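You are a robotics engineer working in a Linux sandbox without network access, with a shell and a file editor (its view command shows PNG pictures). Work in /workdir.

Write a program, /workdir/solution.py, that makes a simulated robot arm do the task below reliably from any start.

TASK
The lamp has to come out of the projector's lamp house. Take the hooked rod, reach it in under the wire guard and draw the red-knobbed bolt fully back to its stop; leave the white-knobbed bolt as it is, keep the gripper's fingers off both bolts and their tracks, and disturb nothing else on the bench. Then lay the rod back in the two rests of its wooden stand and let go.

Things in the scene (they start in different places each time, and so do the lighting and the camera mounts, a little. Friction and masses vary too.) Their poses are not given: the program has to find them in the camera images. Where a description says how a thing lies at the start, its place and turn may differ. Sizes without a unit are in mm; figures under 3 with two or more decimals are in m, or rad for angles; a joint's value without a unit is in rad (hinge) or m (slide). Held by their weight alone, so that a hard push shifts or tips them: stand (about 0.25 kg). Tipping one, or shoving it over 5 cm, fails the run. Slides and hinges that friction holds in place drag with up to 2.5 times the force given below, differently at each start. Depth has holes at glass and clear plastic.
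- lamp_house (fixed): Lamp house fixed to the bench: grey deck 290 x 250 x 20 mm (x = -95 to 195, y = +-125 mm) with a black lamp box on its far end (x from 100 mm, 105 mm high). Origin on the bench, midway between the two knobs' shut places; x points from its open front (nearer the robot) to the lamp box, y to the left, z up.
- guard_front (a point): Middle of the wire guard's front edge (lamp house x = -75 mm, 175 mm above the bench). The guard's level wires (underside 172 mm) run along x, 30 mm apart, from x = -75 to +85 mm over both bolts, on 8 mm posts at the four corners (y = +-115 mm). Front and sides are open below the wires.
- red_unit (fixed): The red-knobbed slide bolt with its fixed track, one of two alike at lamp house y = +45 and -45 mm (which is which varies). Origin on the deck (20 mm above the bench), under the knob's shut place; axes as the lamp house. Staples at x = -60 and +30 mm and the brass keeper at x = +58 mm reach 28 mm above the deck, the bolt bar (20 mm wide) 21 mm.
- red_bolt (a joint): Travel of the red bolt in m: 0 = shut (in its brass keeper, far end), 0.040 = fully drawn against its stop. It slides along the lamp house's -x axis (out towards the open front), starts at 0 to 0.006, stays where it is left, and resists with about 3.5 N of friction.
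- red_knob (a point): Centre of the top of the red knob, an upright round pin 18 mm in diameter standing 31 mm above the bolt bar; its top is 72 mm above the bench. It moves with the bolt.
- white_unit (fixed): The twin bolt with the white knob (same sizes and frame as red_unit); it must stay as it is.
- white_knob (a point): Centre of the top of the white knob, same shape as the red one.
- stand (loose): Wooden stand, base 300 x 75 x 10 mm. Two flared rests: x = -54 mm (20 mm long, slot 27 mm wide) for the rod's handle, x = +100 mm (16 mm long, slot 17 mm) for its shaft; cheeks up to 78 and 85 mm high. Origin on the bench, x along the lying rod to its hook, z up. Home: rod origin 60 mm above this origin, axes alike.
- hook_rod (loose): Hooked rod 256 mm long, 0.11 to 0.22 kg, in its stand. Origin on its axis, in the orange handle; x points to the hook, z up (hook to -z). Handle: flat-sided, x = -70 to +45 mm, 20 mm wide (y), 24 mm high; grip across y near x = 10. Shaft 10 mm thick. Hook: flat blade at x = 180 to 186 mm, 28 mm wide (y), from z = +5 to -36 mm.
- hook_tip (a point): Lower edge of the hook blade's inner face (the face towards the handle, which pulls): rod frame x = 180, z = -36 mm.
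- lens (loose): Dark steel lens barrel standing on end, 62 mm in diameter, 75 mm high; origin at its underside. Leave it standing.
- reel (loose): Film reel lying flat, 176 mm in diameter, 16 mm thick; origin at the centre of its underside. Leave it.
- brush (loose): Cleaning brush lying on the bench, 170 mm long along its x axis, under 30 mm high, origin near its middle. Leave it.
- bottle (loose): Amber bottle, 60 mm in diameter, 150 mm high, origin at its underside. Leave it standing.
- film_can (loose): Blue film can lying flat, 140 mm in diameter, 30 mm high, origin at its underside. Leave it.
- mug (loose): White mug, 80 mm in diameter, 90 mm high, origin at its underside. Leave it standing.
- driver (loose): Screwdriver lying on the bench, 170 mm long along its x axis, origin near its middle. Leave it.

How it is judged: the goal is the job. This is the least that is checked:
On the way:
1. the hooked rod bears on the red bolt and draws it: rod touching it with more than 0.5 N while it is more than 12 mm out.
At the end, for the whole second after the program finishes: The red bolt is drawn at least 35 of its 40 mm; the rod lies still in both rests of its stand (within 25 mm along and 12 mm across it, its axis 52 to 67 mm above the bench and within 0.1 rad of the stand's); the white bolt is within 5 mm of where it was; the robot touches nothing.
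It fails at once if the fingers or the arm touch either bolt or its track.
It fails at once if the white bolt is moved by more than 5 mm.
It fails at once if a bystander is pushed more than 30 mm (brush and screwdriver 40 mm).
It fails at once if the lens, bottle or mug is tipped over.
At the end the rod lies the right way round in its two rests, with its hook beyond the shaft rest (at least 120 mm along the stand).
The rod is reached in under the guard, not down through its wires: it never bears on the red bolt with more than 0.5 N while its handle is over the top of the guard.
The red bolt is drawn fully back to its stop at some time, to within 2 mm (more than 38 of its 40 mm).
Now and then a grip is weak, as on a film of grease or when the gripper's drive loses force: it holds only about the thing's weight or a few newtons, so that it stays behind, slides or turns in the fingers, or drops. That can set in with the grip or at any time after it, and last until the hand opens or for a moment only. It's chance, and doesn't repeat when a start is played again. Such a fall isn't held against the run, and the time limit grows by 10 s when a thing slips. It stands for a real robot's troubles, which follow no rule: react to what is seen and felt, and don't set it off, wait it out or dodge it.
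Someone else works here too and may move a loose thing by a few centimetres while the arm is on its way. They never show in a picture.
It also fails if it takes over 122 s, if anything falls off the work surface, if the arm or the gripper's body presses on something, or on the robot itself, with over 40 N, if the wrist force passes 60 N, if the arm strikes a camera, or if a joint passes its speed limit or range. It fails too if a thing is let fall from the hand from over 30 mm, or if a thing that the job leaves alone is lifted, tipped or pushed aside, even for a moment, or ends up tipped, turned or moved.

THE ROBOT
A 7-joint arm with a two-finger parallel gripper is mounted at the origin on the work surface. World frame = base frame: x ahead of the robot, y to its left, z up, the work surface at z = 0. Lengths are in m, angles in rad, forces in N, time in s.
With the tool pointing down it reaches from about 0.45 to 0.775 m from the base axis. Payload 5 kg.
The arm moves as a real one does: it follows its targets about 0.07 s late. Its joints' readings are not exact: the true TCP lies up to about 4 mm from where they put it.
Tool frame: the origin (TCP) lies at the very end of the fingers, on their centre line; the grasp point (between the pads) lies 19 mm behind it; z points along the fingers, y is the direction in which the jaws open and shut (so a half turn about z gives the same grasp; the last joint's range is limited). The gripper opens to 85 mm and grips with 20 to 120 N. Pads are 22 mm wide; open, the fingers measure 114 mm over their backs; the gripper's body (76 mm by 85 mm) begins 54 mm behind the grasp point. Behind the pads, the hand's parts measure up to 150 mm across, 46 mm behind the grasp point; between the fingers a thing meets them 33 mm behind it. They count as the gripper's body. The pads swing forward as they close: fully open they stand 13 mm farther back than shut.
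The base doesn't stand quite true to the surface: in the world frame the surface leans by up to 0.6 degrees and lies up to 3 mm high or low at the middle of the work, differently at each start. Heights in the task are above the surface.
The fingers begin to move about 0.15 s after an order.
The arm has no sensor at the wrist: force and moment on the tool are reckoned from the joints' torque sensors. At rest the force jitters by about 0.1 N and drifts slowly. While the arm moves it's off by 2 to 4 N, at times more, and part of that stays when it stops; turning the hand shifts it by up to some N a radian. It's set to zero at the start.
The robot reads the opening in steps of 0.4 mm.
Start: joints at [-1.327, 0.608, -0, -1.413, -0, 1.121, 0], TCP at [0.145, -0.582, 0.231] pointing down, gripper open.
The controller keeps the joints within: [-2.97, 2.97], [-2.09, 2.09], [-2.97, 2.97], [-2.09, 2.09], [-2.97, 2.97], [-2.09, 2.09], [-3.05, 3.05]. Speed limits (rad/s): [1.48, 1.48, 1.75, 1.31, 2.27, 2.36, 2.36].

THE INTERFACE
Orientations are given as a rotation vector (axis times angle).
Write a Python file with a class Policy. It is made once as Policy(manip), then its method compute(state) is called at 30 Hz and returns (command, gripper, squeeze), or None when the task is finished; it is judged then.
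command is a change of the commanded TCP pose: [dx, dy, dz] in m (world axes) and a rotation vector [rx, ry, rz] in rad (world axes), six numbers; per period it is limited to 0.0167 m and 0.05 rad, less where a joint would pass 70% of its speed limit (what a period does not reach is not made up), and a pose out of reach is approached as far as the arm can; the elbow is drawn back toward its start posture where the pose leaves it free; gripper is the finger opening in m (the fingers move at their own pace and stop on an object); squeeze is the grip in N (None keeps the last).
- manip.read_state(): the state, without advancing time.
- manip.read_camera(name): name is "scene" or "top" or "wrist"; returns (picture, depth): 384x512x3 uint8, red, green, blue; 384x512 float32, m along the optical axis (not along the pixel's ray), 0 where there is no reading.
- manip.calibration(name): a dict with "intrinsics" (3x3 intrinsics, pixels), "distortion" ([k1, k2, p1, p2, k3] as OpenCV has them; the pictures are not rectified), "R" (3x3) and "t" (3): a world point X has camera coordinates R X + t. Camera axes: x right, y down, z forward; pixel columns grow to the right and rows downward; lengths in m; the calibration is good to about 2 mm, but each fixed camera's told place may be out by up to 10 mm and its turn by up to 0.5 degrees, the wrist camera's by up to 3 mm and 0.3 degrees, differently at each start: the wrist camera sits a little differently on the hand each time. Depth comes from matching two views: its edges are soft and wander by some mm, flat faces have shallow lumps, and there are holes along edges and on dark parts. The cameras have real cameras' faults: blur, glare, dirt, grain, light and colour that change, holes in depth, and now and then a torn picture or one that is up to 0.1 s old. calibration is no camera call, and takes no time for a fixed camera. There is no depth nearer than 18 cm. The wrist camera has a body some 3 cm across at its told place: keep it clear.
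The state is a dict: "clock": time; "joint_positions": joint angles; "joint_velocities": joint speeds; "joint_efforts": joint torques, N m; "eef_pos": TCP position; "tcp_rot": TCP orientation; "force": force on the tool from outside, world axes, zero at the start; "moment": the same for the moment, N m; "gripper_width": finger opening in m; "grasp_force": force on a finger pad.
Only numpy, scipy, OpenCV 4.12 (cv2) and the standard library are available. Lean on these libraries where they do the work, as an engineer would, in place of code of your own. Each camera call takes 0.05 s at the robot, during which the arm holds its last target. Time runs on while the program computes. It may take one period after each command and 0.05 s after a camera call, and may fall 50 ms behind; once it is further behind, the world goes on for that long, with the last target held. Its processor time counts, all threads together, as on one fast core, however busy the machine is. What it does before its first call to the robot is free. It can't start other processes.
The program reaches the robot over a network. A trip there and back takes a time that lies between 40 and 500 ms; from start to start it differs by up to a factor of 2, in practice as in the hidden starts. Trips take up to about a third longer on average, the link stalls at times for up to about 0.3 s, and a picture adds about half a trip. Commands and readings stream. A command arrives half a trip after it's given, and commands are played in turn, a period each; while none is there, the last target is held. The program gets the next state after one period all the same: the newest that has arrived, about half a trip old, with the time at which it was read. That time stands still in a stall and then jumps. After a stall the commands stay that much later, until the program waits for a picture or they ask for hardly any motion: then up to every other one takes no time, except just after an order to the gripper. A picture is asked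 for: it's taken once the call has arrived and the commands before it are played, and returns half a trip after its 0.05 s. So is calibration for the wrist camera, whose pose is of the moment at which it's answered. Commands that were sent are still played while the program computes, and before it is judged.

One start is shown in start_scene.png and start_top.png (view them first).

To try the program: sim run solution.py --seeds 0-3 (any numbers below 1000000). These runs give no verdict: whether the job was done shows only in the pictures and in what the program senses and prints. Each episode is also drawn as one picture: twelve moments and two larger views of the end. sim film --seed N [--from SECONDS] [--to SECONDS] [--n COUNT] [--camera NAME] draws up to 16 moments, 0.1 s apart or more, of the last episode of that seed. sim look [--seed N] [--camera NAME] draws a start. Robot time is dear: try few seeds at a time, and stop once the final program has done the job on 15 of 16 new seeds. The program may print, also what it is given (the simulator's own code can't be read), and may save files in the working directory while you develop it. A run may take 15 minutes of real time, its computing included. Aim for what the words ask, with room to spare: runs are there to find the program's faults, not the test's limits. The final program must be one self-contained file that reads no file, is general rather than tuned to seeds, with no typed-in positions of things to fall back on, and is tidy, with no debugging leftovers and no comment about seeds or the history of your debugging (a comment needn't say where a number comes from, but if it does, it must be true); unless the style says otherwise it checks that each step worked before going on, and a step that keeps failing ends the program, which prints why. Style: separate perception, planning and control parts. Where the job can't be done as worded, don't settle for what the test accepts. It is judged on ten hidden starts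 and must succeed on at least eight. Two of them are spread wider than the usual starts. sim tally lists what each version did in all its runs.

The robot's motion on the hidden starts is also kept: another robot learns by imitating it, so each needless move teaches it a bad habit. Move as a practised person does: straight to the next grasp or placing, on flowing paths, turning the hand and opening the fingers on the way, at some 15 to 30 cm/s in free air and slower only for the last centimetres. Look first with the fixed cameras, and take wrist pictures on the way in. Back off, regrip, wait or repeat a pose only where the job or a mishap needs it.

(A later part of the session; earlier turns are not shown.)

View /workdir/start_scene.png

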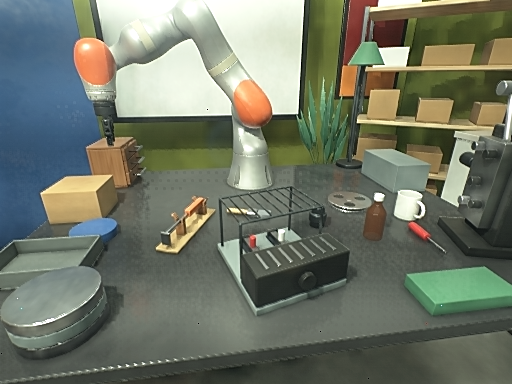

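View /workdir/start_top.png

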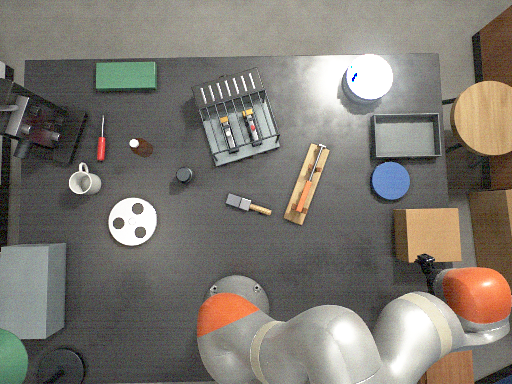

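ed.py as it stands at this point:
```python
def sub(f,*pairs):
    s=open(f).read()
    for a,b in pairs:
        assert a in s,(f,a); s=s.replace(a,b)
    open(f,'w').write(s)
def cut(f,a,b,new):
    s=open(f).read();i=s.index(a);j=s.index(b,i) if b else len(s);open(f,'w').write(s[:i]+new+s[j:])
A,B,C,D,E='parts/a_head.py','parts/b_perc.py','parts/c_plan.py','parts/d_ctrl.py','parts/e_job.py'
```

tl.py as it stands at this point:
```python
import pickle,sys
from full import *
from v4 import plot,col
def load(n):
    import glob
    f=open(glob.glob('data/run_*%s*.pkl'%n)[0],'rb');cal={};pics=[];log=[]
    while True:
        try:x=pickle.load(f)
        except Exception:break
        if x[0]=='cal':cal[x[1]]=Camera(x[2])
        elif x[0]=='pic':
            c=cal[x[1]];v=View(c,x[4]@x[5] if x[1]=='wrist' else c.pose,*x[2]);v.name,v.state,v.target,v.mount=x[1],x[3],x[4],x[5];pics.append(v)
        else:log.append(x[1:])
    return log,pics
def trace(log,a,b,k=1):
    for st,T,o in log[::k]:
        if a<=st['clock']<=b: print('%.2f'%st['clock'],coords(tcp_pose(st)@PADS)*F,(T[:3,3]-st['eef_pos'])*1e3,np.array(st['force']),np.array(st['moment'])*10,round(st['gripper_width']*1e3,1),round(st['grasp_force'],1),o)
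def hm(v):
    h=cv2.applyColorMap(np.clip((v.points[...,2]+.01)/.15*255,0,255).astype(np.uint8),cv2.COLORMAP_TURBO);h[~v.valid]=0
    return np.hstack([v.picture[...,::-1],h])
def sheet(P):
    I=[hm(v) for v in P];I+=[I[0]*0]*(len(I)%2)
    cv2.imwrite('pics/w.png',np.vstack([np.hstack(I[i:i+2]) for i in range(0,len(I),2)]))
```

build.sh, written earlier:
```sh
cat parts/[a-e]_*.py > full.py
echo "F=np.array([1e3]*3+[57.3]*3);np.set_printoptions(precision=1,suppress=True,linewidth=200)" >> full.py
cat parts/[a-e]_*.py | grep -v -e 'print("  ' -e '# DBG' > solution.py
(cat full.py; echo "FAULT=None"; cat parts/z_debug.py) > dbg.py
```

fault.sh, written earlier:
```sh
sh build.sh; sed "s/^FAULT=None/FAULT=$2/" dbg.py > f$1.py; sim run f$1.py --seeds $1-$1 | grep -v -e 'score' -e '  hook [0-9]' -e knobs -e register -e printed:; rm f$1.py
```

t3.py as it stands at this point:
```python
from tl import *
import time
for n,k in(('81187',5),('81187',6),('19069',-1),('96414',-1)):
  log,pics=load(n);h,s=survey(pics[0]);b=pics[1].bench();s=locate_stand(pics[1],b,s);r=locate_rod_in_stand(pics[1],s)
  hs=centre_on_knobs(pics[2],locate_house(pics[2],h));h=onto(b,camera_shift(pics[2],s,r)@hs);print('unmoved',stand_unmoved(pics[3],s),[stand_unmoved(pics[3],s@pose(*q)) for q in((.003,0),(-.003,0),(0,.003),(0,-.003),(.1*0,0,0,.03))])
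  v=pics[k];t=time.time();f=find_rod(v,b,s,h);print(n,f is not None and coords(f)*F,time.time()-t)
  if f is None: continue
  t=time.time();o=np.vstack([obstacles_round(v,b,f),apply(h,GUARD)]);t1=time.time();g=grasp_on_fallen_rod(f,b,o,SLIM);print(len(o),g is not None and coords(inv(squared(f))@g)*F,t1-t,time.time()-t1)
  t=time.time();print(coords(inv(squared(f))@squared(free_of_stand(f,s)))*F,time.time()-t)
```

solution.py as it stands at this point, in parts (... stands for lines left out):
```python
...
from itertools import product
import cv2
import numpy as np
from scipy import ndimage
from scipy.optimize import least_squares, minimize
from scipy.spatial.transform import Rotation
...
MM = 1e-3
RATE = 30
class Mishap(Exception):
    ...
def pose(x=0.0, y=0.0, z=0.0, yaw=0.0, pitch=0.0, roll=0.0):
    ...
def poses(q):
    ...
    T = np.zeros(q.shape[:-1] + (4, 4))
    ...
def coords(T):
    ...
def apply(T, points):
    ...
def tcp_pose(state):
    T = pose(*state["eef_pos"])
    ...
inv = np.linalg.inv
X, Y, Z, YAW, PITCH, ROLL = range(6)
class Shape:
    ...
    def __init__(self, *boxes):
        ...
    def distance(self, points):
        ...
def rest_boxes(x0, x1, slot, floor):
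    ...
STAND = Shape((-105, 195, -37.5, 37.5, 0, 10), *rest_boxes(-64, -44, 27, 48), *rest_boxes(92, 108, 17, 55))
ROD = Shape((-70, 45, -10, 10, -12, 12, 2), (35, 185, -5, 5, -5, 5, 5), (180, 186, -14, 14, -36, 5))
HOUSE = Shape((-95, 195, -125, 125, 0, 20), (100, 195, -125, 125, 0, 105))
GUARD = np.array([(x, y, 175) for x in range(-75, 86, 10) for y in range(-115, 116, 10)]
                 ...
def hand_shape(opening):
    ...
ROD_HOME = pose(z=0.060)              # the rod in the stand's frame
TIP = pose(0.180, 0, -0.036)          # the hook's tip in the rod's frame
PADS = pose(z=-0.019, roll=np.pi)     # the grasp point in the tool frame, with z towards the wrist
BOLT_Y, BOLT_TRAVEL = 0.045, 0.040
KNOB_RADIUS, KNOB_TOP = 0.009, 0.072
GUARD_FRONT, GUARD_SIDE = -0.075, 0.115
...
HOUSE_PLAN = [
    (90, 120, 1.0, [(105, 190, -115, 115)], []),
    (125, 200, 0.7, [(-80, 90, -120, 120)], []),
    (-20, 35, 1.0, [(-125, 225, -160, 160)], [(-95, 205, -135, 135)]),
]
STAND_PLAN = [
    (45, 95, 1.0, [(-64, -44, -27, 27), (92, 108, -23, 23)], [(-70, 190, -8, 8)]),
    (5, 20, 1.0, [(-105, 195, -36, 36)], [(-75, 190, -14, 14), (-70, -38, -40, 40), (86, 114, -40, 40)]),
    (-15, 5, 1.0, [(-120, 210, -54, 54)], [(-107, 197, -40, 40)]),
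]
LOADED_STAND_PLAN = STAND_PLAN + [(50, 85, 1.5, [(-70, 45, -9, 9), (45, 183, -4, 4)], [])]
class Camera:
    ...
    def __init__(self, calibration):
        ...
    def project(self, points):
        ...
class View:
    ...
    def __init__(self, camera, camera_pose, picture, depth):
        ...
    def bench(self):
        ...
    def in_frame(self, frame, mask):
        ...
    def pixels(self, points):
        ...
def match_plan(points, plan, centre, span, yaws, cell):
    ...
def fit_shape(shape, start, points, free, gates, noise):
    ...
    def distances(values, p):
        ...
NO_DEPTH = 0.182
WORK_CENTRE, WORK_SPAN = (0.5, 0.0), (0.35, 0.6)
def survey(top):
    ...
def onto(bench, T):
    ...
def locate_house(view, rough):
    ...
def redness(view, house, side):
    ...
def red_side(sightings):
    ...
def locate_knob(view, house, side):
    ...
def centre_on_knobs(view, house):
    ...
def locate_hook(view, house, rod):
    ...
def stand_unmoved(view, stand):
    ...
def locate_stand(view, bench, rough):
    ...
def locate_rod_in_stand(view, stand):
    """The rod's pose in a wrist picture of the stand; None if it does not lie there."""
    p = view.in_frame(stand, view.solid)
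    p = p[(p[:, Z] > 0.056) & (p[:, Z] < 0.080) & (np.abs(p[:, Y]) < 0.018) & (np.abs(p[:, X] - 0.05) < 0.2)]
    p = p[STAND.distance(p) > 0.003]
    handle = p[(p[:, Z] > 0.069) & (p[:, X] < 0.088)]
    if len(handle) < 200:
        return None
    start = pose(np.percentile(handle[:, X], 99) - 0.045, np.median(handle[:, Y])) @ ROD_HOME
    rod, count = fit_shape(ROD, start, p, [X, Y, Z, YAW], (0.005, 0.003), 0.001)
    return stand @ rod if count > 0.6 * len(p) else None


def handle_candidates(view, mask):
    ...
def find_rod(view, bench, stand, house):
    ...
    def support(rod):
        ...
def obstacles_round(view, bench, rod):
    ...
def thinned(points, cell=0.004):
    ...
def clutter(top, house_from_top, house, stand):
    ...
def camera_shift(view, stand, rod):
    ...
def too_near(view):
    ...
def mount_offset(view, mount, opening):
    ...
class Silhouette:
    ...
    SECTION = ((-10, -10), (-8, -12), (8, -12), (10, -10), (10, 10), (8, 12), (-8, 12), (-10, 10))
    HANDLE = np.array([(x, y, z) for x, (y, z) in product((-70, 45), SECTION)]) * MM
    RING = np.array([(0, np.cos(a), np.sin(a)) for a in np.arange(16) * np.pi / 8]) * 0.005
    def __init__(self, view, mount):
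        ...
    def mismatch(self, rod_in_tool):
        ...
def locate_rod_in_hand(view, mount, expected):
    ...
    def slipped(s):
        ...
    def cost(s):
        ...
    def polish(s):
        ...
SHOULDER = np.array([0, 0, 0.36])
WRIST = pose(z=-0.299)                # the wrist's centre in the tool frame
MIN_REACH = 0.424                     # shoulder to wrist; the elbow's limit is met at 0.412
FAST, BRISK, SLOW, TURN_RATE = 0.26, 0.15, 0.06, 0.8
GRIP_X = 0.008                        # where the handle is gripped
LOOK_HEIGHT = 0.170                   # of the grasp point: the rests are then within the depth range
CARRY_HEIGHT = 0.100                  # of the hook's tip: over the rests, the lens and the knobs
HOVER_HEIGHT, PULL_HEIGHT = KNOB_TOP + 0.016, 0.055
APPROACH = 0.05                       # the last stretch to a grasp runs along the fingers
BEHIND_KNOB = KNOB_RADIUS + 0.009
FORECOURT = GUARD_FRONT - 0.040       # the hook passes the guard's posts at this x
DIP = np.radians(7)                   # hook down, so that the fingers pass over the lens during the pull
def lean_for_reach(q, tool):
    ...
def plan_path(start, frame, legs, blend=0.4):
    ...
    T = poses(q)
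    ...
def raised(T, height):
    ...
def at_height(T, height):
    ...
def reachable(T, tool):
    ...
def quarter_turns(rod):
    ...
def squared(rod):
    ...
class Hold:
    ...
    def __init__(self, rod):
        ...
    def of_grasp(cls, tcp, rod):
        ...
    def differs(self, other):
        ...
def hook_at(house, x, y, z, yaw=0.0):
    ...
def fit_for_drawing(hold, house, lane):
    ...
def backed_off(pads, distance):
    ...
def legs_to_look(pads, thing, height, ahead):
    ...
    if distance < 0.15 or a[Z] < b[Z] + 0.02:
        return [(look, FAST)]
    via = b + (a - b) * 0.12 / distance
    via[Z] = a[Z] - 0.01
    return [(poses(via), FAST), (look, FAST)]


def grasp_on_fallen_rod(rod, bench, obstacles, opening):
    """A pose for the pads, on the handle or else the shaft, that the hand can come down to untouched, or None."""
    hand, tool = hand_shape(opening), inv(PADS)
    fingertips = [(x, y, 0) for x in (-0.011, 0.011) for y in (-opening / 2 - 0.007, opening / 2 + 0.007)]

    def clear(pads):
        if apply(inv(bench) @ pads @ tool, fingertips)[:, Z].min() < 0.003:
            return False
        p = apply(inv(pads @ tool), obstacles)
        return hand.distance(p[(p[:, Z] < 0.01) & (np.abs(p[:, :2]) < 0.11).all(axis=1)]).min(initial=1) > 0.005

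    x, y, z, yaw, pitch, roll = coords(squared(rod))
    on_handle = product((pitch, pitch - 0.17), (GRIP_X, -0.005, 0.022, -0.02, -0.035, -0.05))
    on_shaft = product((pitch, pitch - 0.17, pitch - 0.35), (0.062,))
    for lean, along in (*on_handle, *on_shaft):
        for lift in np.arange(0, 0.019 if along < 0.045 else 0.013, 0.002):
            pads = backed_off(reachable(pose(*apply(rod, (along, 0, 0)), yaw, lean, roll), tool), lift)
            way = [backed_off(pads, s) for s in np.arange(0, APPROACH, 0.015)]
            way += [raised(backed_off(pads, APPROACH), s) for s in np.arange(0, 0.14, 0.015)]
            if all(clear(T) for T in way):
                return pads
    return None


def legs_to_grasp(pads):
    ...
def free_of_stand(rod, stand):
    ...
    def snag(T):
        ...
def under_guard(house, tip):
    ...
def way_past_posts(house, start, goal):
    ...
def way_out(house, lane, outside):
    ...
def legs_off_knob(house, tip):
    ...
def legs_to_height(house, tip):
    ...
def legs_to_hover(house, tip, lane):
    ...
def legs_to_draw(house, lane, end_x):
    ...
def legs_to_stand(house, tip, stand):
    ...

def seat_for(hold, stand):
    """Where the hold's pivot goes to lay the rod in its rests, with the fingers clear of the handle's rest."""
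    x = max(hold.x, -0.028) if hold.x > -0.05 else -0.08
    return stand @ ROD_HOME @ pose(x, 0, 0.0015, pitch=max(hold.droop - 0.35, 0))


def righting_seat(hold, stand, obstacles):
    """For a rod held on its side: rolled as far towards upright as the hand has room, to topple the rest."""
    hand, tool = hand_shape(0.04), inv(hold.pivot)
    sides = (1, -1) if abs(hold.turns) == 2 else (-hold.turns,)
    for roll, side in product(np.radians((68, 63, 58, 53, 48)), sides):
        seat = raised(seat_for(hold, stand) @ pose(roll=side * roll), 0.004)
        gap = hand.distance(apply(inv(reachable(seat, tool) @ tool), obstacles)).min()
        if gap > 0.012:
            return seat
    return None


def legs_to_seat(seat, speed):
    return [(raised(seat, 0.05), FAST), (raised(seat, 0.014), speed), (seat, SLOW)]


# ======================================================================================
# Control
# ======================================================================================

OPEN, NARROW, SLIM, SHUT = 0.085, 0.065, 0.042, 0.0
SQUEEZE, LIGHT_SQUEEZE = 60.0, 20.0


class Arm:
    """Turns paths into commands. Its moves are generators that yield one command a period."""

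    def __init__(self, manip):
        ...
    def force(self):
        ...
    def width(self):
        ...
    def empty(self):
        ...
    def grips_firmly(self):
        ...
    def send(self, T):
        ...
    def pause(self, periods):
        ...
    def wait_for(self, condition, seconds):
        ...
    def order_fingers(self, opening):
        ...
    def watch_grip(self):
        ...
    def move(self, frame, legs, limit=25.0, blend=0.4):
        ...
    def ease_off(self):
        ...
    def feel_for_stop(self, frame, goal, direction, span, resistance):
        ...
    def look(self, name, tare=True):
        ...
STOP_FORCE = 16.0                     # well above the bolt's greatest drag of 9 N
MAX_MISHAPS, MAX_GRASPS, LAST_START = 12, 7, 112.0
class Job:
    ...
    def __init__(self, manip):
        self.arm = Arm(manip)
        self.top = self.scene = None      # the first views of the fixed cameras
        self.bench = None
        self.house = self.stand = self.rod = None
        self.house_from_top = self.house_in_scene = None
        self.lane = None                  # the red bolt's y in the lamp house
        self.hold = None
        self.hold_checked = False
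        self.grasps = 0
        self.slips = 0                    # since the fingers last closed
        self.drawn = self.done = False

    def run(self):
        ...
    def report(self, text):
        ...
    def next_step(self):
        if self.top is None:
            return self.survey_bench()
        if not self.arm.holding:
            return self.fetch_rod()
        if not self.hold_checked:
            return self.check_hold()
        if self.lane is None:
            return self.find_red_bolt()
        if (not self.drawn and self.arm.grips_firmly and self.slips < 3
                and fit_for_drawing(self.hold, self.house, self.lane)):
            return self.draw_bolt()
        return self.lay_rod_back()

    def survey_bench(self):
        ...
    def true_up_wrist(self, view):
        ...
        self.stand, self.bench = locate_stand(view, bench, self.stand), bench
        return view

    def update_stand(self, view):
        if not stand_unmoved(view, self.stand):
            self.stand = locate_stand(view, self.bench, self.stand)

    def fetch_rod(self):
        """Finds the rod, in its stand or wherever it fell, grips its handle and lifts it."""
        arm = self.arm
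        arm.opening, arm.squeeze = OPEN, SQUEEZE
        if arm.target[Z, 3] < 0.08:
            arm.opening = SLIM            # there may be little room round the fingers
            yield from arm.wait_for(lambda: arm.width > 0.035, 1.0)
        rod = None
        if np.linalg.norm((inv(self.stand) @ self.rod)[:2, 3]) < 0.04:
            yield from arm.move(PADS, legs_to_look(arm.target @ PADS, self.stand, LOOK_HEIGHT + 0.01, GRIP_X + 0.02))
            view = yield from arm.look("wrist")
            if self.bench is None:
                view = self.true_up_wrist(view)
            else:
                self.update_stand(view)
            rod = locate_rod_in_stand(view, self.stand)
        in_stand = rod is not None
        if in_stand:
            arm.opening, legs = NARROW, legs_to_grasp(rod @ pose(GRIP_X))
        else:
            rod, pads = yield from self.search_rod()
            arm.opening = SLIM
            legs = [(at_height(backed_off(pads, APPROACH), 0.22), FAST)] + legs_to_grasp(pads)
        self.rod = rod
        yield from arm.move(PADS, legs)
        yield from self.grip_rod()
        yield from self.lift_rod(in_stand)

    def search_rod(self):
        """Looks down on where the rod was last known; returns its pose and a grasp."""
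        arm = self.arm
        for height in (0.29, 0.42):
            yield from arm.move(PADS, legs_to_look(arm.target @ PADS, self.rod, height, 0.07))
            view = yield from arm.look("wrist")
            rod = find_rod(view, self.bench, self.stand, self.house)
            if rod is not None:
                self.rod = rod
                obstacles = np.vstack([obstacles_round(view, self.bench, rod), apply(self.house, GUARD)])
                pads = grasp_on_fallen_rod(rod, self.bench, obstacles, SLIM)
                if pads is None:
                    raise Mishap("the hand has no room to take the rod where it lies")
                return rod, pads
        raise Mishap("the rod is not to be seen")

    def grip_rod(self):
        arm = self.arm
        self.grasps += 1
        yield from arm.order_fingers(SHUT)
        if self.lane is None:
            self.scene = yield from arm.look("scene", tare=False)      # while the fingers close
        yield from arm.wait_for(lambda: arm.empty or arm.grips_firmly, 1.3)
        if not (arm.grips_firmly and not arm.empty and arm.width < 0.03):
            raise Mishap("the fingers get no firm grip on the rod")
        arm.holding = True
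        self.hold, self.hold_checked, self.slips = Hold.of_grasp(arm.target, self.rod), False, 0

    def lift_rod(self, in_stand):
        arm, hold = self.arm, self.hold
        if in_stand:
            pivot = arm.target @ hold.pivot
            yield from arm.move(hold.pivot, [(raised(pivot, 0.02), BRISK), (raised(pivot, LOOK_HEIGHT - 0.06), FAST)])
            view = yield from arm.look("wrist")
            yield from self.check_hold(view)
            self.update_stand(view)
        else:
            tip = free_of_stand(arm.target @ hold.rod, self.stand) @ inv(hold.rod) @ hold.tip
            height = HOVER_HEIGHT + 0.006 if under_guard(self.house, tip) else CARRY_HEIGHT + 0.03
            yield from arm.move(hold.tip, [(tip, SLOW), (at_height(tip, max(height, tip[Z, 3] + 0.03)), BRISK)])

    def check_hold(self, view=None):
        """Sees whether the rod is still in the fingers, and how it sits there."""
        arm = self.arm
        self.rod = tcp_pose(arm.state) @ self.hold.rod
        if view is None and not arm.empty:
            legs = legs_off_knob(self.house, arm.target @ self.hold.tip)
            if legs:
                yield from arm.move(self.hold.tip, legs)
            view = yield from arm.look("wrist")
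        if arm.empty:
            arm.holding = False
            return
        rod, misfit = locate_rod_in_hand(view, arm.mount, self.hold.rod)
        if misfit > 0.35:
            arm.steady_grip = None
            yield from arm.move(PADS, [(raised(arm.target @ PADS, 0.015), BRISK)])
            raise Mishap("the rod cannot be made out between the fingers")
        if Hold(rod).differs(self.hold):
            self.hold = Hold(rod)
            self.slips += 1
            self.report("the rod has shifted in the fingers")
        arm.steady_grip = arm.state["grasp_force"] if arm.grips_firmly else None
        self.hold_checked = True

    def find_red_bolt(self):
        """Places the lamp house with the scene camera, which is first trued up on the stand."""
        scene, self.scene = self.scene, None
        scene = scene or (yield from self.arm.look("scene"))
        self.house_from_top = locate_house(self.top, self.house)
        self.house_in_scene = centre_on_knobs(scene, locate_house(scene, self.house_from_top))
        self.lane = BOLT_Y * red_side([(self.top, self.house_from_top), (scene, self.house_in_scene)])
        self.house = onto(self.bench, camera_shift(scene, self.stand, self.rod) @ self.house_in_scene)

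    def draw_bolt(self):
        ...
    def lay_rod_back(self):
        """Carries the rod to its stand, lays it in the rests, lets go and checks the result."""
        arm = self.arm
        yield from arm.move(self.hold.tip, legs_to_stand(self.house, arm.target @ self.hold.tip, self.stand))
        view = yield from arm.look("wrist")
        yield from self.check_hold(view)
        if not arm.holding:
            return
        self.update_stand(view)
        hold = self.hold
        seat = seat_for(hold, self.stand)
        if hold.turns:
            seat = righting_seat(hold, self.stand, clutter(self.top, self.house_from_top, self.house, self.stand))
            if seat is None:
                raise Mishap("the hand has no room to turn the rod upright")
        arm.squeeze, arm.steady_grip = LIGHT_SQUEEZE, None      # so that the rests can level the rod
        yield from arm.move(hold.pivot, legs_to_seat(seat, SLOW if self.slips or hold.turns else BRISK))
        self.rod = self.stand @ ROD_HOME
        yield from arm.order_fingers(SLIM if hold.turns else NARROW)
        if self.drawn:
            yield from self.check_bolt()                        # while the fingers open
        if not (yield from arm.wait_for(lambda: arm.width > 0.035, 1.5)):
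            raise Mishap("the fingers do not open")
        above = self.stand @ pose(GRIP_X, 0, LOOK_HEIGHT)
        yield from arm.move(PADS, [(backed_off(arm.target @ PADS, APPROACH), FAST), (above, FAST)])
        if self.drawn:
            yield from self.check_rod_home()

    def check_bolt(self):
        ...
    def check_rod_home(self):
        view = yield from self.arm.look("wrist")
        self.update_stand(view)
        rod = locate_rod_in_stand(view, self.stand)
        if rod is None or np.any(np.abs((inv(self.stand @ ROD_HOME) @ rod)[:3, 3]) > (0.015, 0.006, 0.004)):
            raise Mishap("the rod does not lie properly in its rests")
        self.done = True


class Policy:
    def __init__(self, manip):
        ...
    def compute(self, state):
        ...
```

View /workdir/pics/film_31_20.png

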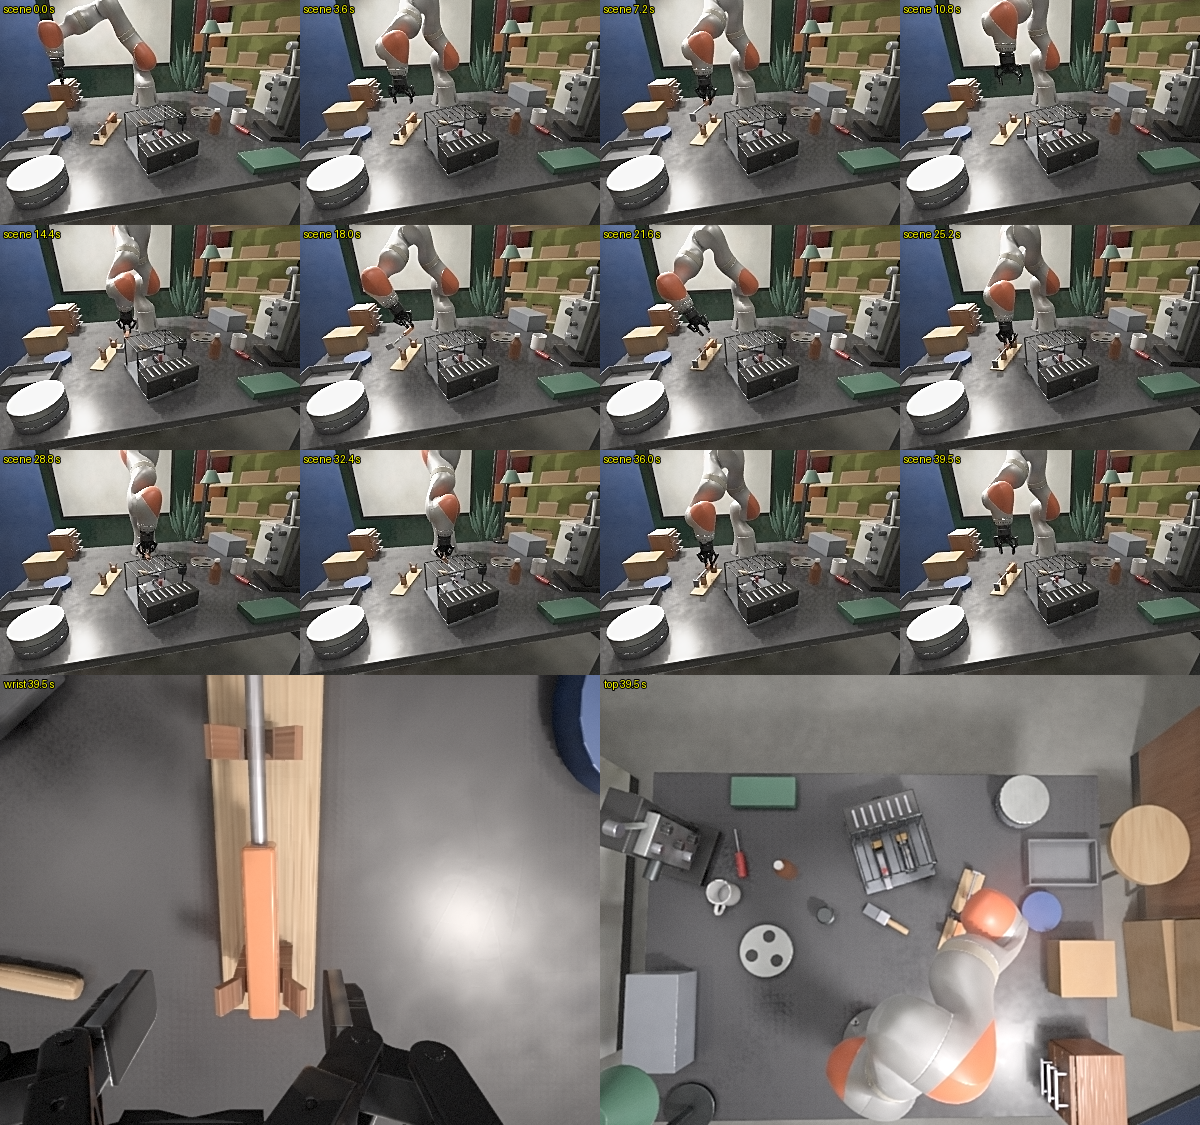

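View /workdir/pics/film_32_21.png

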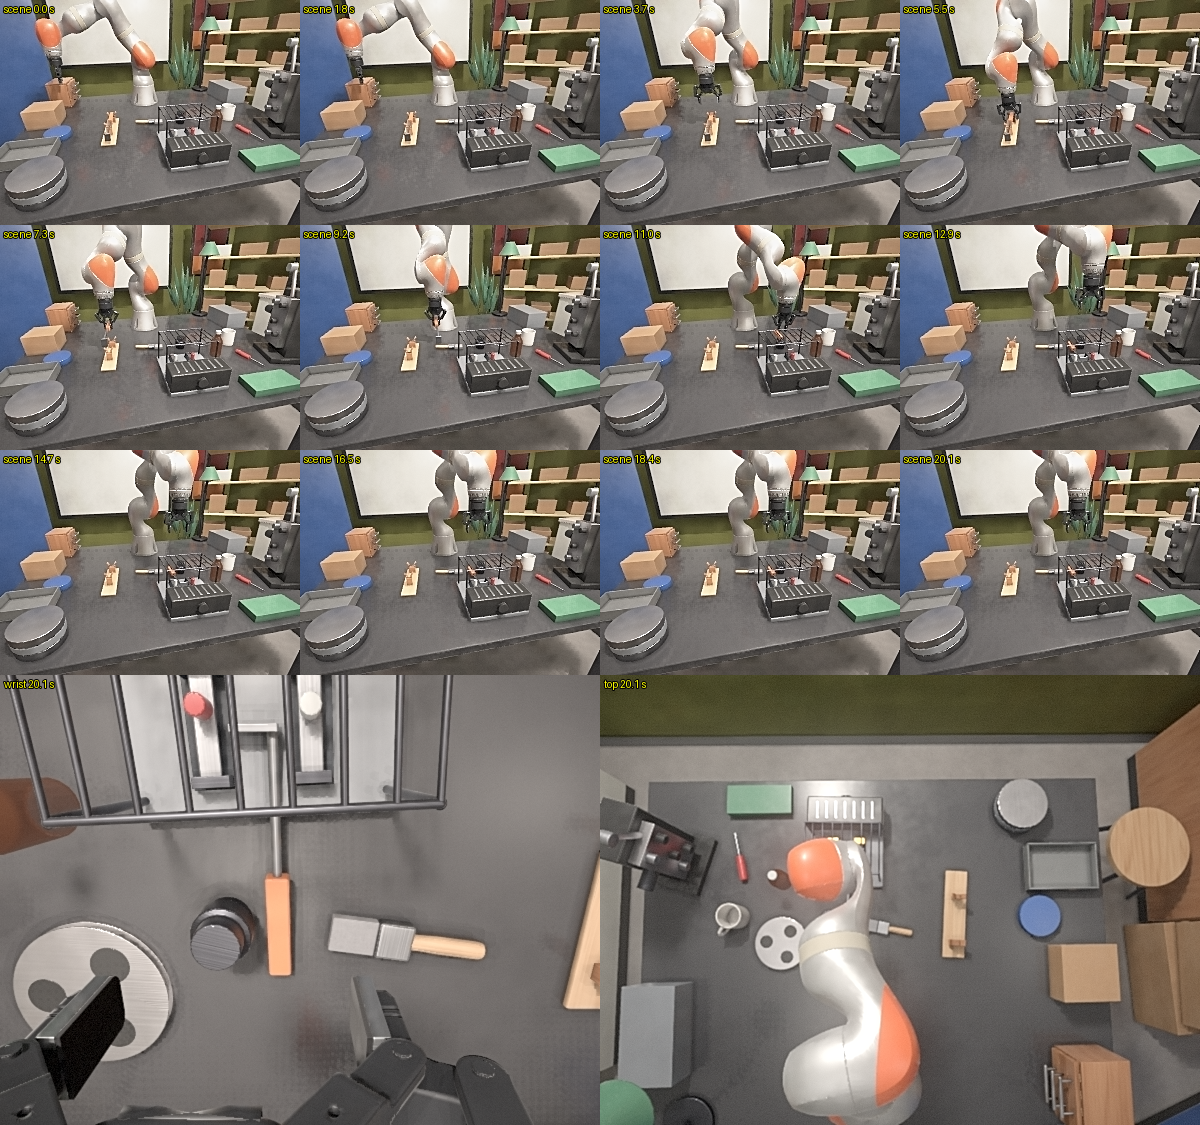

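```bash
cd /workdir; python3 - <<'E'
from ed import *
cut(C,'def righting_seat','def legs_to_seat','''def is_seated(rod, stand):
    """Whether the rod lies along both rests, whichever way it is rolled."""
    x, y, z, yaw, pitch, _ = coords(inv(stand @ ROD_HOME) @ rod)
    return -0.03 < x < 0.022 and abs(y) < 0.006 and abs(z) < 0.007 and max(abs(yaw), abs(pitch)) < 0.07


def plan_righting(rod, stand, obstacles):
    """Poses of the pads for taking a seated rod by its round shaft and for laying it back less rolled.

    The turn is shared between the two sides of the stand according to the room the hand has there.
    """
    x, y, z, yaw, pitch, roll = coords(inv(stand) @ rod)
    turn = roll if abs(roll) < 2.0 else roll - np.sign(roll) * np.pi / 2
    along = (x + 0.045 + 0.088) / 2                 # between the handle and the shaft's rest
    hand, tool = hand_shape(SLIM), inv(PADS)

    def ends(tilt):
        take = reachable(stand @ pose(x, y, z, yaw, pitch) @ pose(along - x, roll=tilt), tool)
        lay = stand @ ROD_HOME @ pose(x, 0, 0.002, roll=roll - turn) @ inv(rod) @ take
        return take, lay

    def room(tilt):
        return min(min(hand.distance(apply(inv(T @ tool), obstacles)).min(), 0.03) for T in ends(tilt))

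    tilts = [t for t in turn / 2 + np.radians((0, 5, -5, 10, -10, 15, -15, 20, -20, 25, -25))
             if max(abs(t), abs(t - turn)) < 1.2]
    tilt = max(tilts, key=room)
    print("  tilt", np.degrees((tilt, tilt - turn)), room(tilt))
    return ends(tilt) if room(tilt) > 0.008 else None


''')
sub(C,("def grasp_on_fallen_rod(rod, bench, obstacles, opening):","def grasp_on_fallen_rod(rod, bench, obstacles):"),("hand_shape(opening), inv","hand_shape(SLIM), inv"),("(-opening / 2 - 0.007, opening / 2 + 0.007)","(-SLIM / 2 - 0.007, SLIM / 2 + 0.007)"),
("(GRIP_X, -0.005, 0.022, -0.02, -0.035, -0.05))","(GRIP_X, -0.005, 0.022, -0.02, 0.034, -0.035, -0.048, -0.062))"),("pitch - 0.35), (0.062,))","pitch - 0.35), (0.062, 0.072))"),
("GRIP_X = ","OPEN, NARROW, SLIM, SHUT = 0.085, 0.065, 0.040, 0.0\nGRIP_X = "))
sub(D,("OPEN, NARROW, SLIM, SHUT = 0.085, 0.065, 0.042, 0.0\n",""))
sub(B,("    return stand @ rod if count > 0.6 * len(p) else None","    return stand @ rod if count > 0.8 * len(p) and abs(rod[Z, 3] - ROD_HOME[Z, 3]) < 0.002 else None"),("None if it does not lie there","None if it does not lie upright in its rests"))
cut(E,'    def fetch_rod','    def lift_rod','''    def fetch_rod(self):
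        """Looks at the rod in its stand on the way in, grips its handle and lifts it."""
        arm = self.arm
        yield from self.open_hand()
        yield from arm.move(PADS, legs_to_look(arm.target @ PADS, self.stand, LOOK_HEIGHT + 0.01, GRIP_X + 0.02))
        view = yield from arm.look("wrist")
        if self.bench is None:
            view = self.true_up_wrist(view)
        else:
            self.update_stand(view)
        rod = locate_rod_in_stand(view, self.stand)
        if rod is None:
            self.astray = True
            return
        self.rod, arm.opening = rod, NARROW
        yield from arm.move(PADS, legs_to_grasp(rod @ pose(GRIP_X)))
        yield from self.grip_rod()
        pivot = arm.target @ self.hold.pivot
        yield from arm.move(self.hold.pivot, [(raised(pivot, 0.02), BRISK), (at_height(pivot, LOOK_HEIGHT + self.stand[Z, 3]), FAST)])
        view = yield from arm.look("wrist")
        yield from self.check_hold(view)
        self.update_stand(view)

    def open_hand(self):
        """Low down there may be little room round the fingers, so they open only a little."""
        arm = self.arm
        low = arm.target[Z, 3] < 0.08
        arm.opening, arm.squeeze = SLIM if low else OPEN, SQUEEZE
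        if low:
            yield from arm.wait_for(lambda: arm.width > 0.035, 1.0)

    def search_rod(self):
        """Looks down on where the rod was last known, from higher up if need be."""
        arm = self.arm
        yield from self.open_hand()
        for height in (0.29, 0.42):
            yield from arm.move(PADS, legs_to_look(arm.target @ PADS, self.rod, height, 0.08))
            view = yield from arm.look("wrist")
            if np.linalg.norm((inv(self.stand) @ self.rod)[:2, 3]) < 0.1:
                self.update_stand(view)
            rod = find_rod(view, self.bench, self.stand, self.house)
            if rod is not None:
                self.rod = rod
                print("  found", coords(rod) * F, coords(inv(self.house) @ rod) * F, coords(inv(self.stand) @ rod) * F)
                return view
        raise Mishap("the rod is not to be seen")

    def recover_rod(self):
        """Picks the rod up wherever it lies, or turns it upright if it lies rolled in its rests."""
        arm = self.arm
        view = yield from self.search_rod()
        if is_seated(self.rod, self.stand) and abs(coords(self.rod)[ROLL]) > 0.5:
            yield from self.turn_rod_upright()
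            return
        obstacles = np.vstack([obstacles_round(view, self.bench, self.rod), apply(self.house, GUARD)])
        pads = grasp_on_fallen_rod(self.rod, self.bench, obstacles)
        if pads is None:
            raise Mishap("the hand has no room to take the rod where it lies")
        print("  grasp", coords(inv(squared(self.rod)) @ pads) * F)
        yield from self.take_rod(pads)
        hold = self.hold
        tip = free_of_stand(arm.target @ hold.rod, self.stand) @ inv(hold.rod) @ hold.tip
        height = HOVER_HEIGHT + 0.006 if under_guard(self.house, tip) else CARRY_HEIGHT + 0.03
        yield from arm.move(hold.tip, [(tip, SLOW), (at_height(tip, max(height, tip[Z, 3] + 0.03)), BRISK)])

    def turn_rod_upright(self):
        arm = self.arm
        ends = plan_righting(self.rod, self.stand, clutter(self.top, self.house_from_top, self.house, self.stand))
        if ends is None:
            raise Mishap("the hand has no room to turn the rod upright")
        take, lay = ends
        rod_in_pads = inv(take) @ self.rod
        yield from self.take_rod(take)
        yield from arm.move(PADS, [(raised(take, 0.045), BRISK), (raised(lay, 0.045), BRISK),
                                   (raised(lay, 0.014), BRISK), (lay, SLOW)])
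        self.rod = lay @ rod_in_pads
        self.astray = quarter_turns(self.rod) != 0
        yield from arm.order_fingers(SLIM)

    def take_rod(self, pads):
        self.arm.opening = SLIM
        yield from self.arm.move(PADS, [(at_height(backed_off(pads, APPROACH), 0.22), FAST)] + legs_to_grasp(pads))
        yield from self.grip_rod()

    def grip_rod(self):
        arm = self.arm
        self.grasps += 1
        yield from arm.order_fingers(SHUT)
        if self.lane is None and not self.astray:
            self.scene = (yield from arm.look("scene", tare=False)), self.rod      # while the fingers close
        yield from arm.wait_for(lambda: arm.empty or arm.grips_firmly, 1.3)
        print("  grip", arm.width, arm.state["grasp_force"], arm.state["clock"])
        if not (arm.grips_firmly and not arm.empty and arm.width < 0.03):
            raise Mishap("the fingers get no firm grip on the rod")
        arm.holding = True
        self.hold, self.hold_checked, self.slips = Hold.of_grasp(arm.target, self.rod), False, 0

''')
cut(E,'    def lift_rod','    def check_hold','')
cut(E,'        hold = self.hold\n        seat =','        if self.drawn:\n            yield from self.check_bolt','''        hold, gently = self.hold, self.slips > 0 or self.astray
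        arm.squeeze, arm.steady_grip = LIGHT_SQUEEZE, None      # so that the rests can level the rod
        yield from arm.move(hold.pivot, legs_to_seat(seat_for(hold, self.stand), SLOW if gently else BRISK))
        self.rod, self.astray = self.stand @ ROD_HOME, hold.turns != 0
        yield from arm.order_fingers(NARROW)
        if self.astray:
            return
''')
sub(E,("            return self.fetch_rod()","            return self.recover_rod() if self.astray else self.fetch_rod()"),
("        self.hold = None\n","        self.astray = False               # whether the rod may lie other than upright in its rests\n        self.hold = None\n"),
("            arm.holding = False\n            return","            arm.holding, self.astray = False, True\n            return"),
('''        scene, self.scene = self.scene, None
        scene = scene or (yield from self.arm.look("scene"))
''','''        (scene, rod), self.scene = self.scene or ((yield from self.arm.look("scene")), self.rod), None
'''),("camera_shift(scene, self.stand, self.rod)","camera_shift(scene, self.stand, rod)"),
("        if self.lane is None:\n            return self.find","        if self.lane is None:\n            return self.find"),
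('''            raise Mishap("the rod does not lie properly''','''            self.astray = rod is None
            raise Mishap("the rod does not lie properly'''))
sub('t3.py',(",o,SLIM)",",o)"),("(('81187',5),('81187',6),('19069',-1),('96414',-1))","(('31852',-4),('31852',-5))"))
E
sh build.sh; python3 t3.py; sh fault.sh 22 "('drawn and y<-100',.0205,4)"; sh fault.sh 23 "('y>-60',.03,10)"
```

```text
  stand score 0.71 9097
  rod 5293 5298 [-2.2  0.8 59.8 -0.5  0.   0. ]
  knobs [array([-2.1, 45.7]), array([ -5. , -45.5])]
  register 77.0 625 [-4.  -0.2  0.   0.   0.   0. ]
unmoved True [np.True_, np.True_, np.False_, np.False_, np.False_]
  rolls [1206.5 1373.4 1217.5 1373.3] 3490 41 39
31852 [460.7 102.3  21.   -3.2  -5.1  91.1] 0.19965553283691406
9344 False 0.02419757843017578 0.4081425666809082
[0.4 0.1 4.  0.  0.  0. ] 0.0519866943359375
  stand score 0.71 9097
  rod 5293 5298 [-2.2  0.8 59.8 -0.5  0.   0. ]
  knobs [array([-2.1, 45.7]), array([ -5. , -45.5])]
  register 77.0 625 [-4.  -0.2  0.   0.   0.   0. ]
unmoved True [np.True_, np.True_, np.False_, np.False_, np.False_]
31852 False 0.0552220344543457
seed 22: ran (49.98 s, 1.68 s of it while the program computed)
  peaks (forces smoothed over 0.04 s; joint_speed as a share of its limit): {'wrist_N': 22.15, 'joint_speed': 0.67}
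    data/run_9680795798.pkl
      stand [ 495.7 -218.4    0.5  -19.8   -0.1   -0.2]
      rod 5188 5202 [ 4.8  0.2 59.7 -0.3  0.   0. ]
      grip 0.019062000000000003 58.49717080593109 6.4083
      in hand [-1.8 -1.8 -1.5 -0. ] 0.042 0.054
      house [682.1   5.1  -0.1  31.9   0.1  -0.2] from top [ 3.5 -2.7 -3.3  0.9 -0.1 -0.2] 0.045
      gap 34 126
      gap 27 93
      hook error [-0.1  3.  -2.9] [-156.3   45.   145.7    0.     7.     0. ] 11.1667
      stop 16.0 -2.2 13.9667
    FAULT ('drawn and y<-100', 0.0205, 4) 15.3417
     15.9 s: the grip faltered
      stand moved [-1.5 -4.1  0.   0.6  0.   0. ]
      rolls [2487.3 2743.5 2468.9 2565. ] 3530 51 51
      found [ 463.8 -209.2   61.6   -6.9   14.4  126.4] [-298.5  -67.    61.1  -38.7   14.5  126.6] [-31.4   2.1  61.1  12.4  14.5 126.6]
      grasp [ 8. -0. 14. -0.  0.  0.]
      grip 0.022592 61.34297490119934 21.625
      in hand [ 4.1 -0.1 -0.6 -0.3] 0.053 0.091
     23.8 s: the rod has shifted in the fingers
      hold 0.0038628676361987316 0.014144433919860849 -0.010125496500030806
      in hand [ 0.  -0.5 -0.2 -0.2] 0.047 0.056
      stand moved [ 1.1  1.6 -0.   0.1  0.  -0. ]
      rolls [2040.2 2282.5 2088.2 2153. ] 2845 52 52
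      found [ 493.1 -222.2   59.3  -18.2   -0.8   90.4] [-280.4  -93.5   58.8  -50.1   -0.6   90.6] [-0.5 -2.  58.8  0.9 -0.6 90.6]
      tilt [ 60.3 -30.3] 0.03
      grip 0.008119000000000001 59.26582217216492 33.7917
      rod 5177 5190 [-0.2 -0.4 59.6  0.3  0.   0. ]
      grip 0.019062000000000003 58.39607656002045 42.1
      in hand [-1.   0.4  0.8 -0.3] 0.043 0.079
      stand moved [ 0.5 -0.7 -0.  -0.5  0.   0. ]
      in hand [-1.2  0.2  0.6 -0.3] 0.045 0.079
      knob [-39.9  46. ]
      rod 5496 5510 [-0.2  0.7 59.5 -0.7  0.   0. ]
     48.5 s: the red bolt is drawn and the rod is back in its stand
    q4 -1.835
seed 22 drawn, picture: /workdir/pics/film_34_22.png
1 run
seed 23: ran (25.92 s, 1.02 s of it while the program computed)
  peaks (forces smoothed over 0.04 s; joint_speed as a share of its limit): {'wrist_N': 5.99, 'joint_speed': 0.42}
    data/run_9737992299.pkl
      stand [ 478.  -250.7    8.8  -13.3   -0.3   -0.3]
      rod 5430 5447 [ 2.8  0.3 59.7 -0.5  0.   0. ]
      grip 0.019062000000000003 58.36790978908539 6.2333
      in hand [-0.7  0.4 -1.  -0.6] 0.045 0.066
      house [602.9  21.3   7.5 -19.8  -0.3  -0.3] from top [ 1.9  8.6  3.9 -0.1 -0.  -0. ] -0.045
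      gap 34 126
      gap 27 93
    FAULT ('y>-60', 0.03, 10) 9.7833
     10.4 s: the grip faltered
     14.5 s: the rod is not to be seen
     17.8 s: the rod is not to be seen
     21.0 s: the rod is not to be seen
     24.4 s: the rod is not to be seen
     24.4 s: giving up, as the rod is not to be seen
    q4 -2.056
seed 23 drawn, picture: /workdir/pics/film_35_23.png
1 run
```

View /workdir/pics/film_35_23.png

```bash
cd /workdir; cat > t4.py <<'E'
from tl import *
log,pics=load('92299');sheet(pics[4:8])
h,s=survey(pics[0]);b=pics[1].bench();s=locate_stand(pics[1],b,s)
for v in pics[5:7]:
  print([coords(c)*F for c in handle_candidates(v,v.solid&(v.points[...,2]>.014))])
E
python3 t4.py
```

View /workdir/pics/w.png

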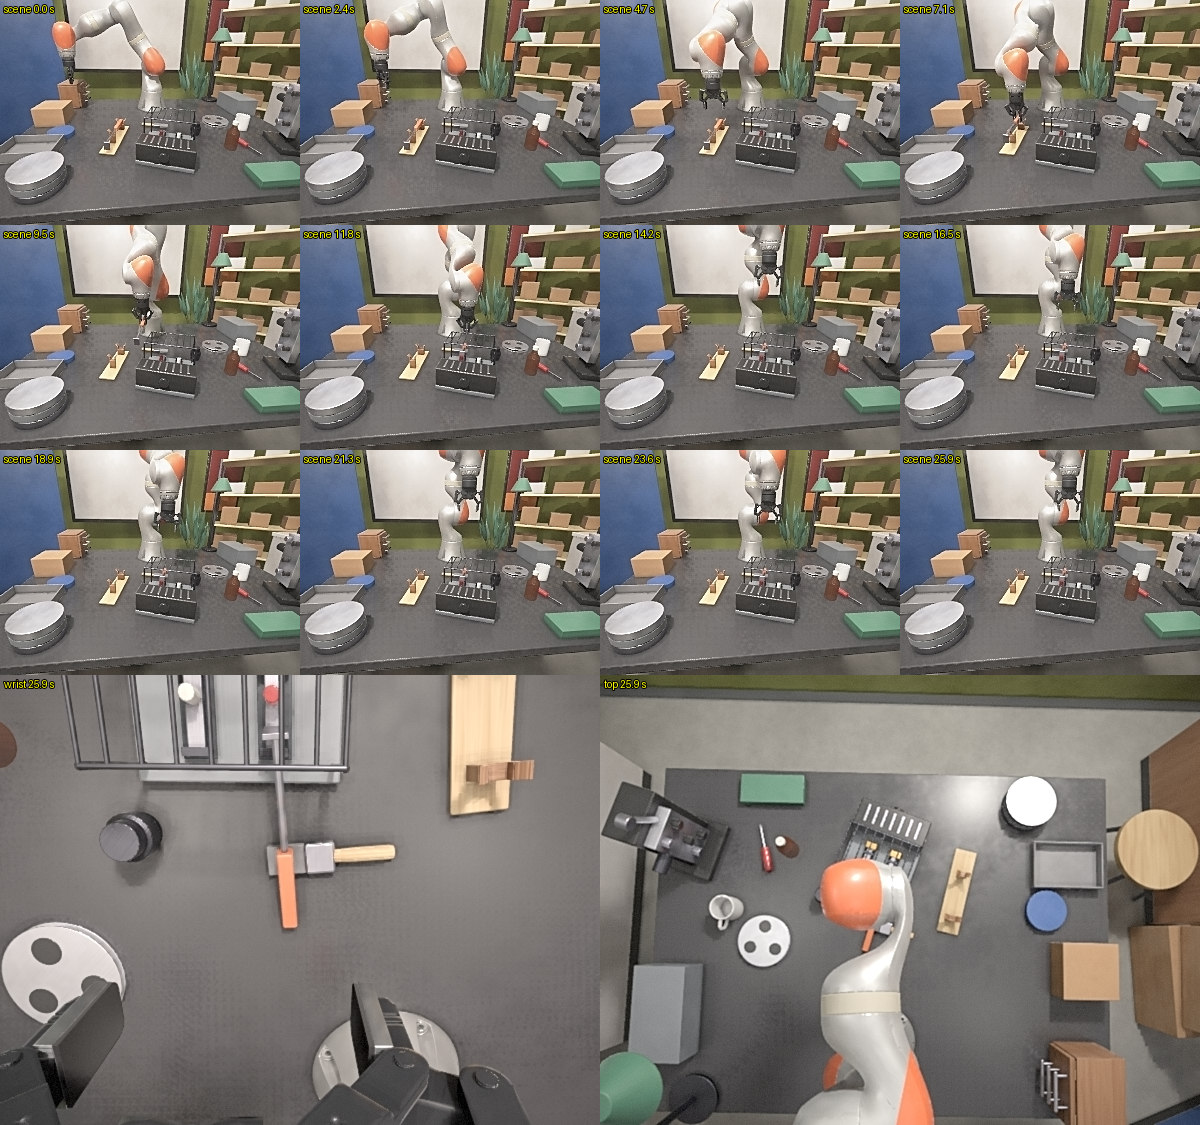

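```text
  stand score 0.69 9056
[array([ 434.2, -223.9,   67.9,  143.5,   89. ,   -0. ]), array([ 433.5, -223.4,   16.2,  -36.5,  -89. ,   -0. ]), array([ 432.3, -214.4,   38.3, -151.3,   49.4,    0. ]), array([ 425.1, -218.3,   28.8,   28.7,  -49.4,   -0. ])]
[]
```

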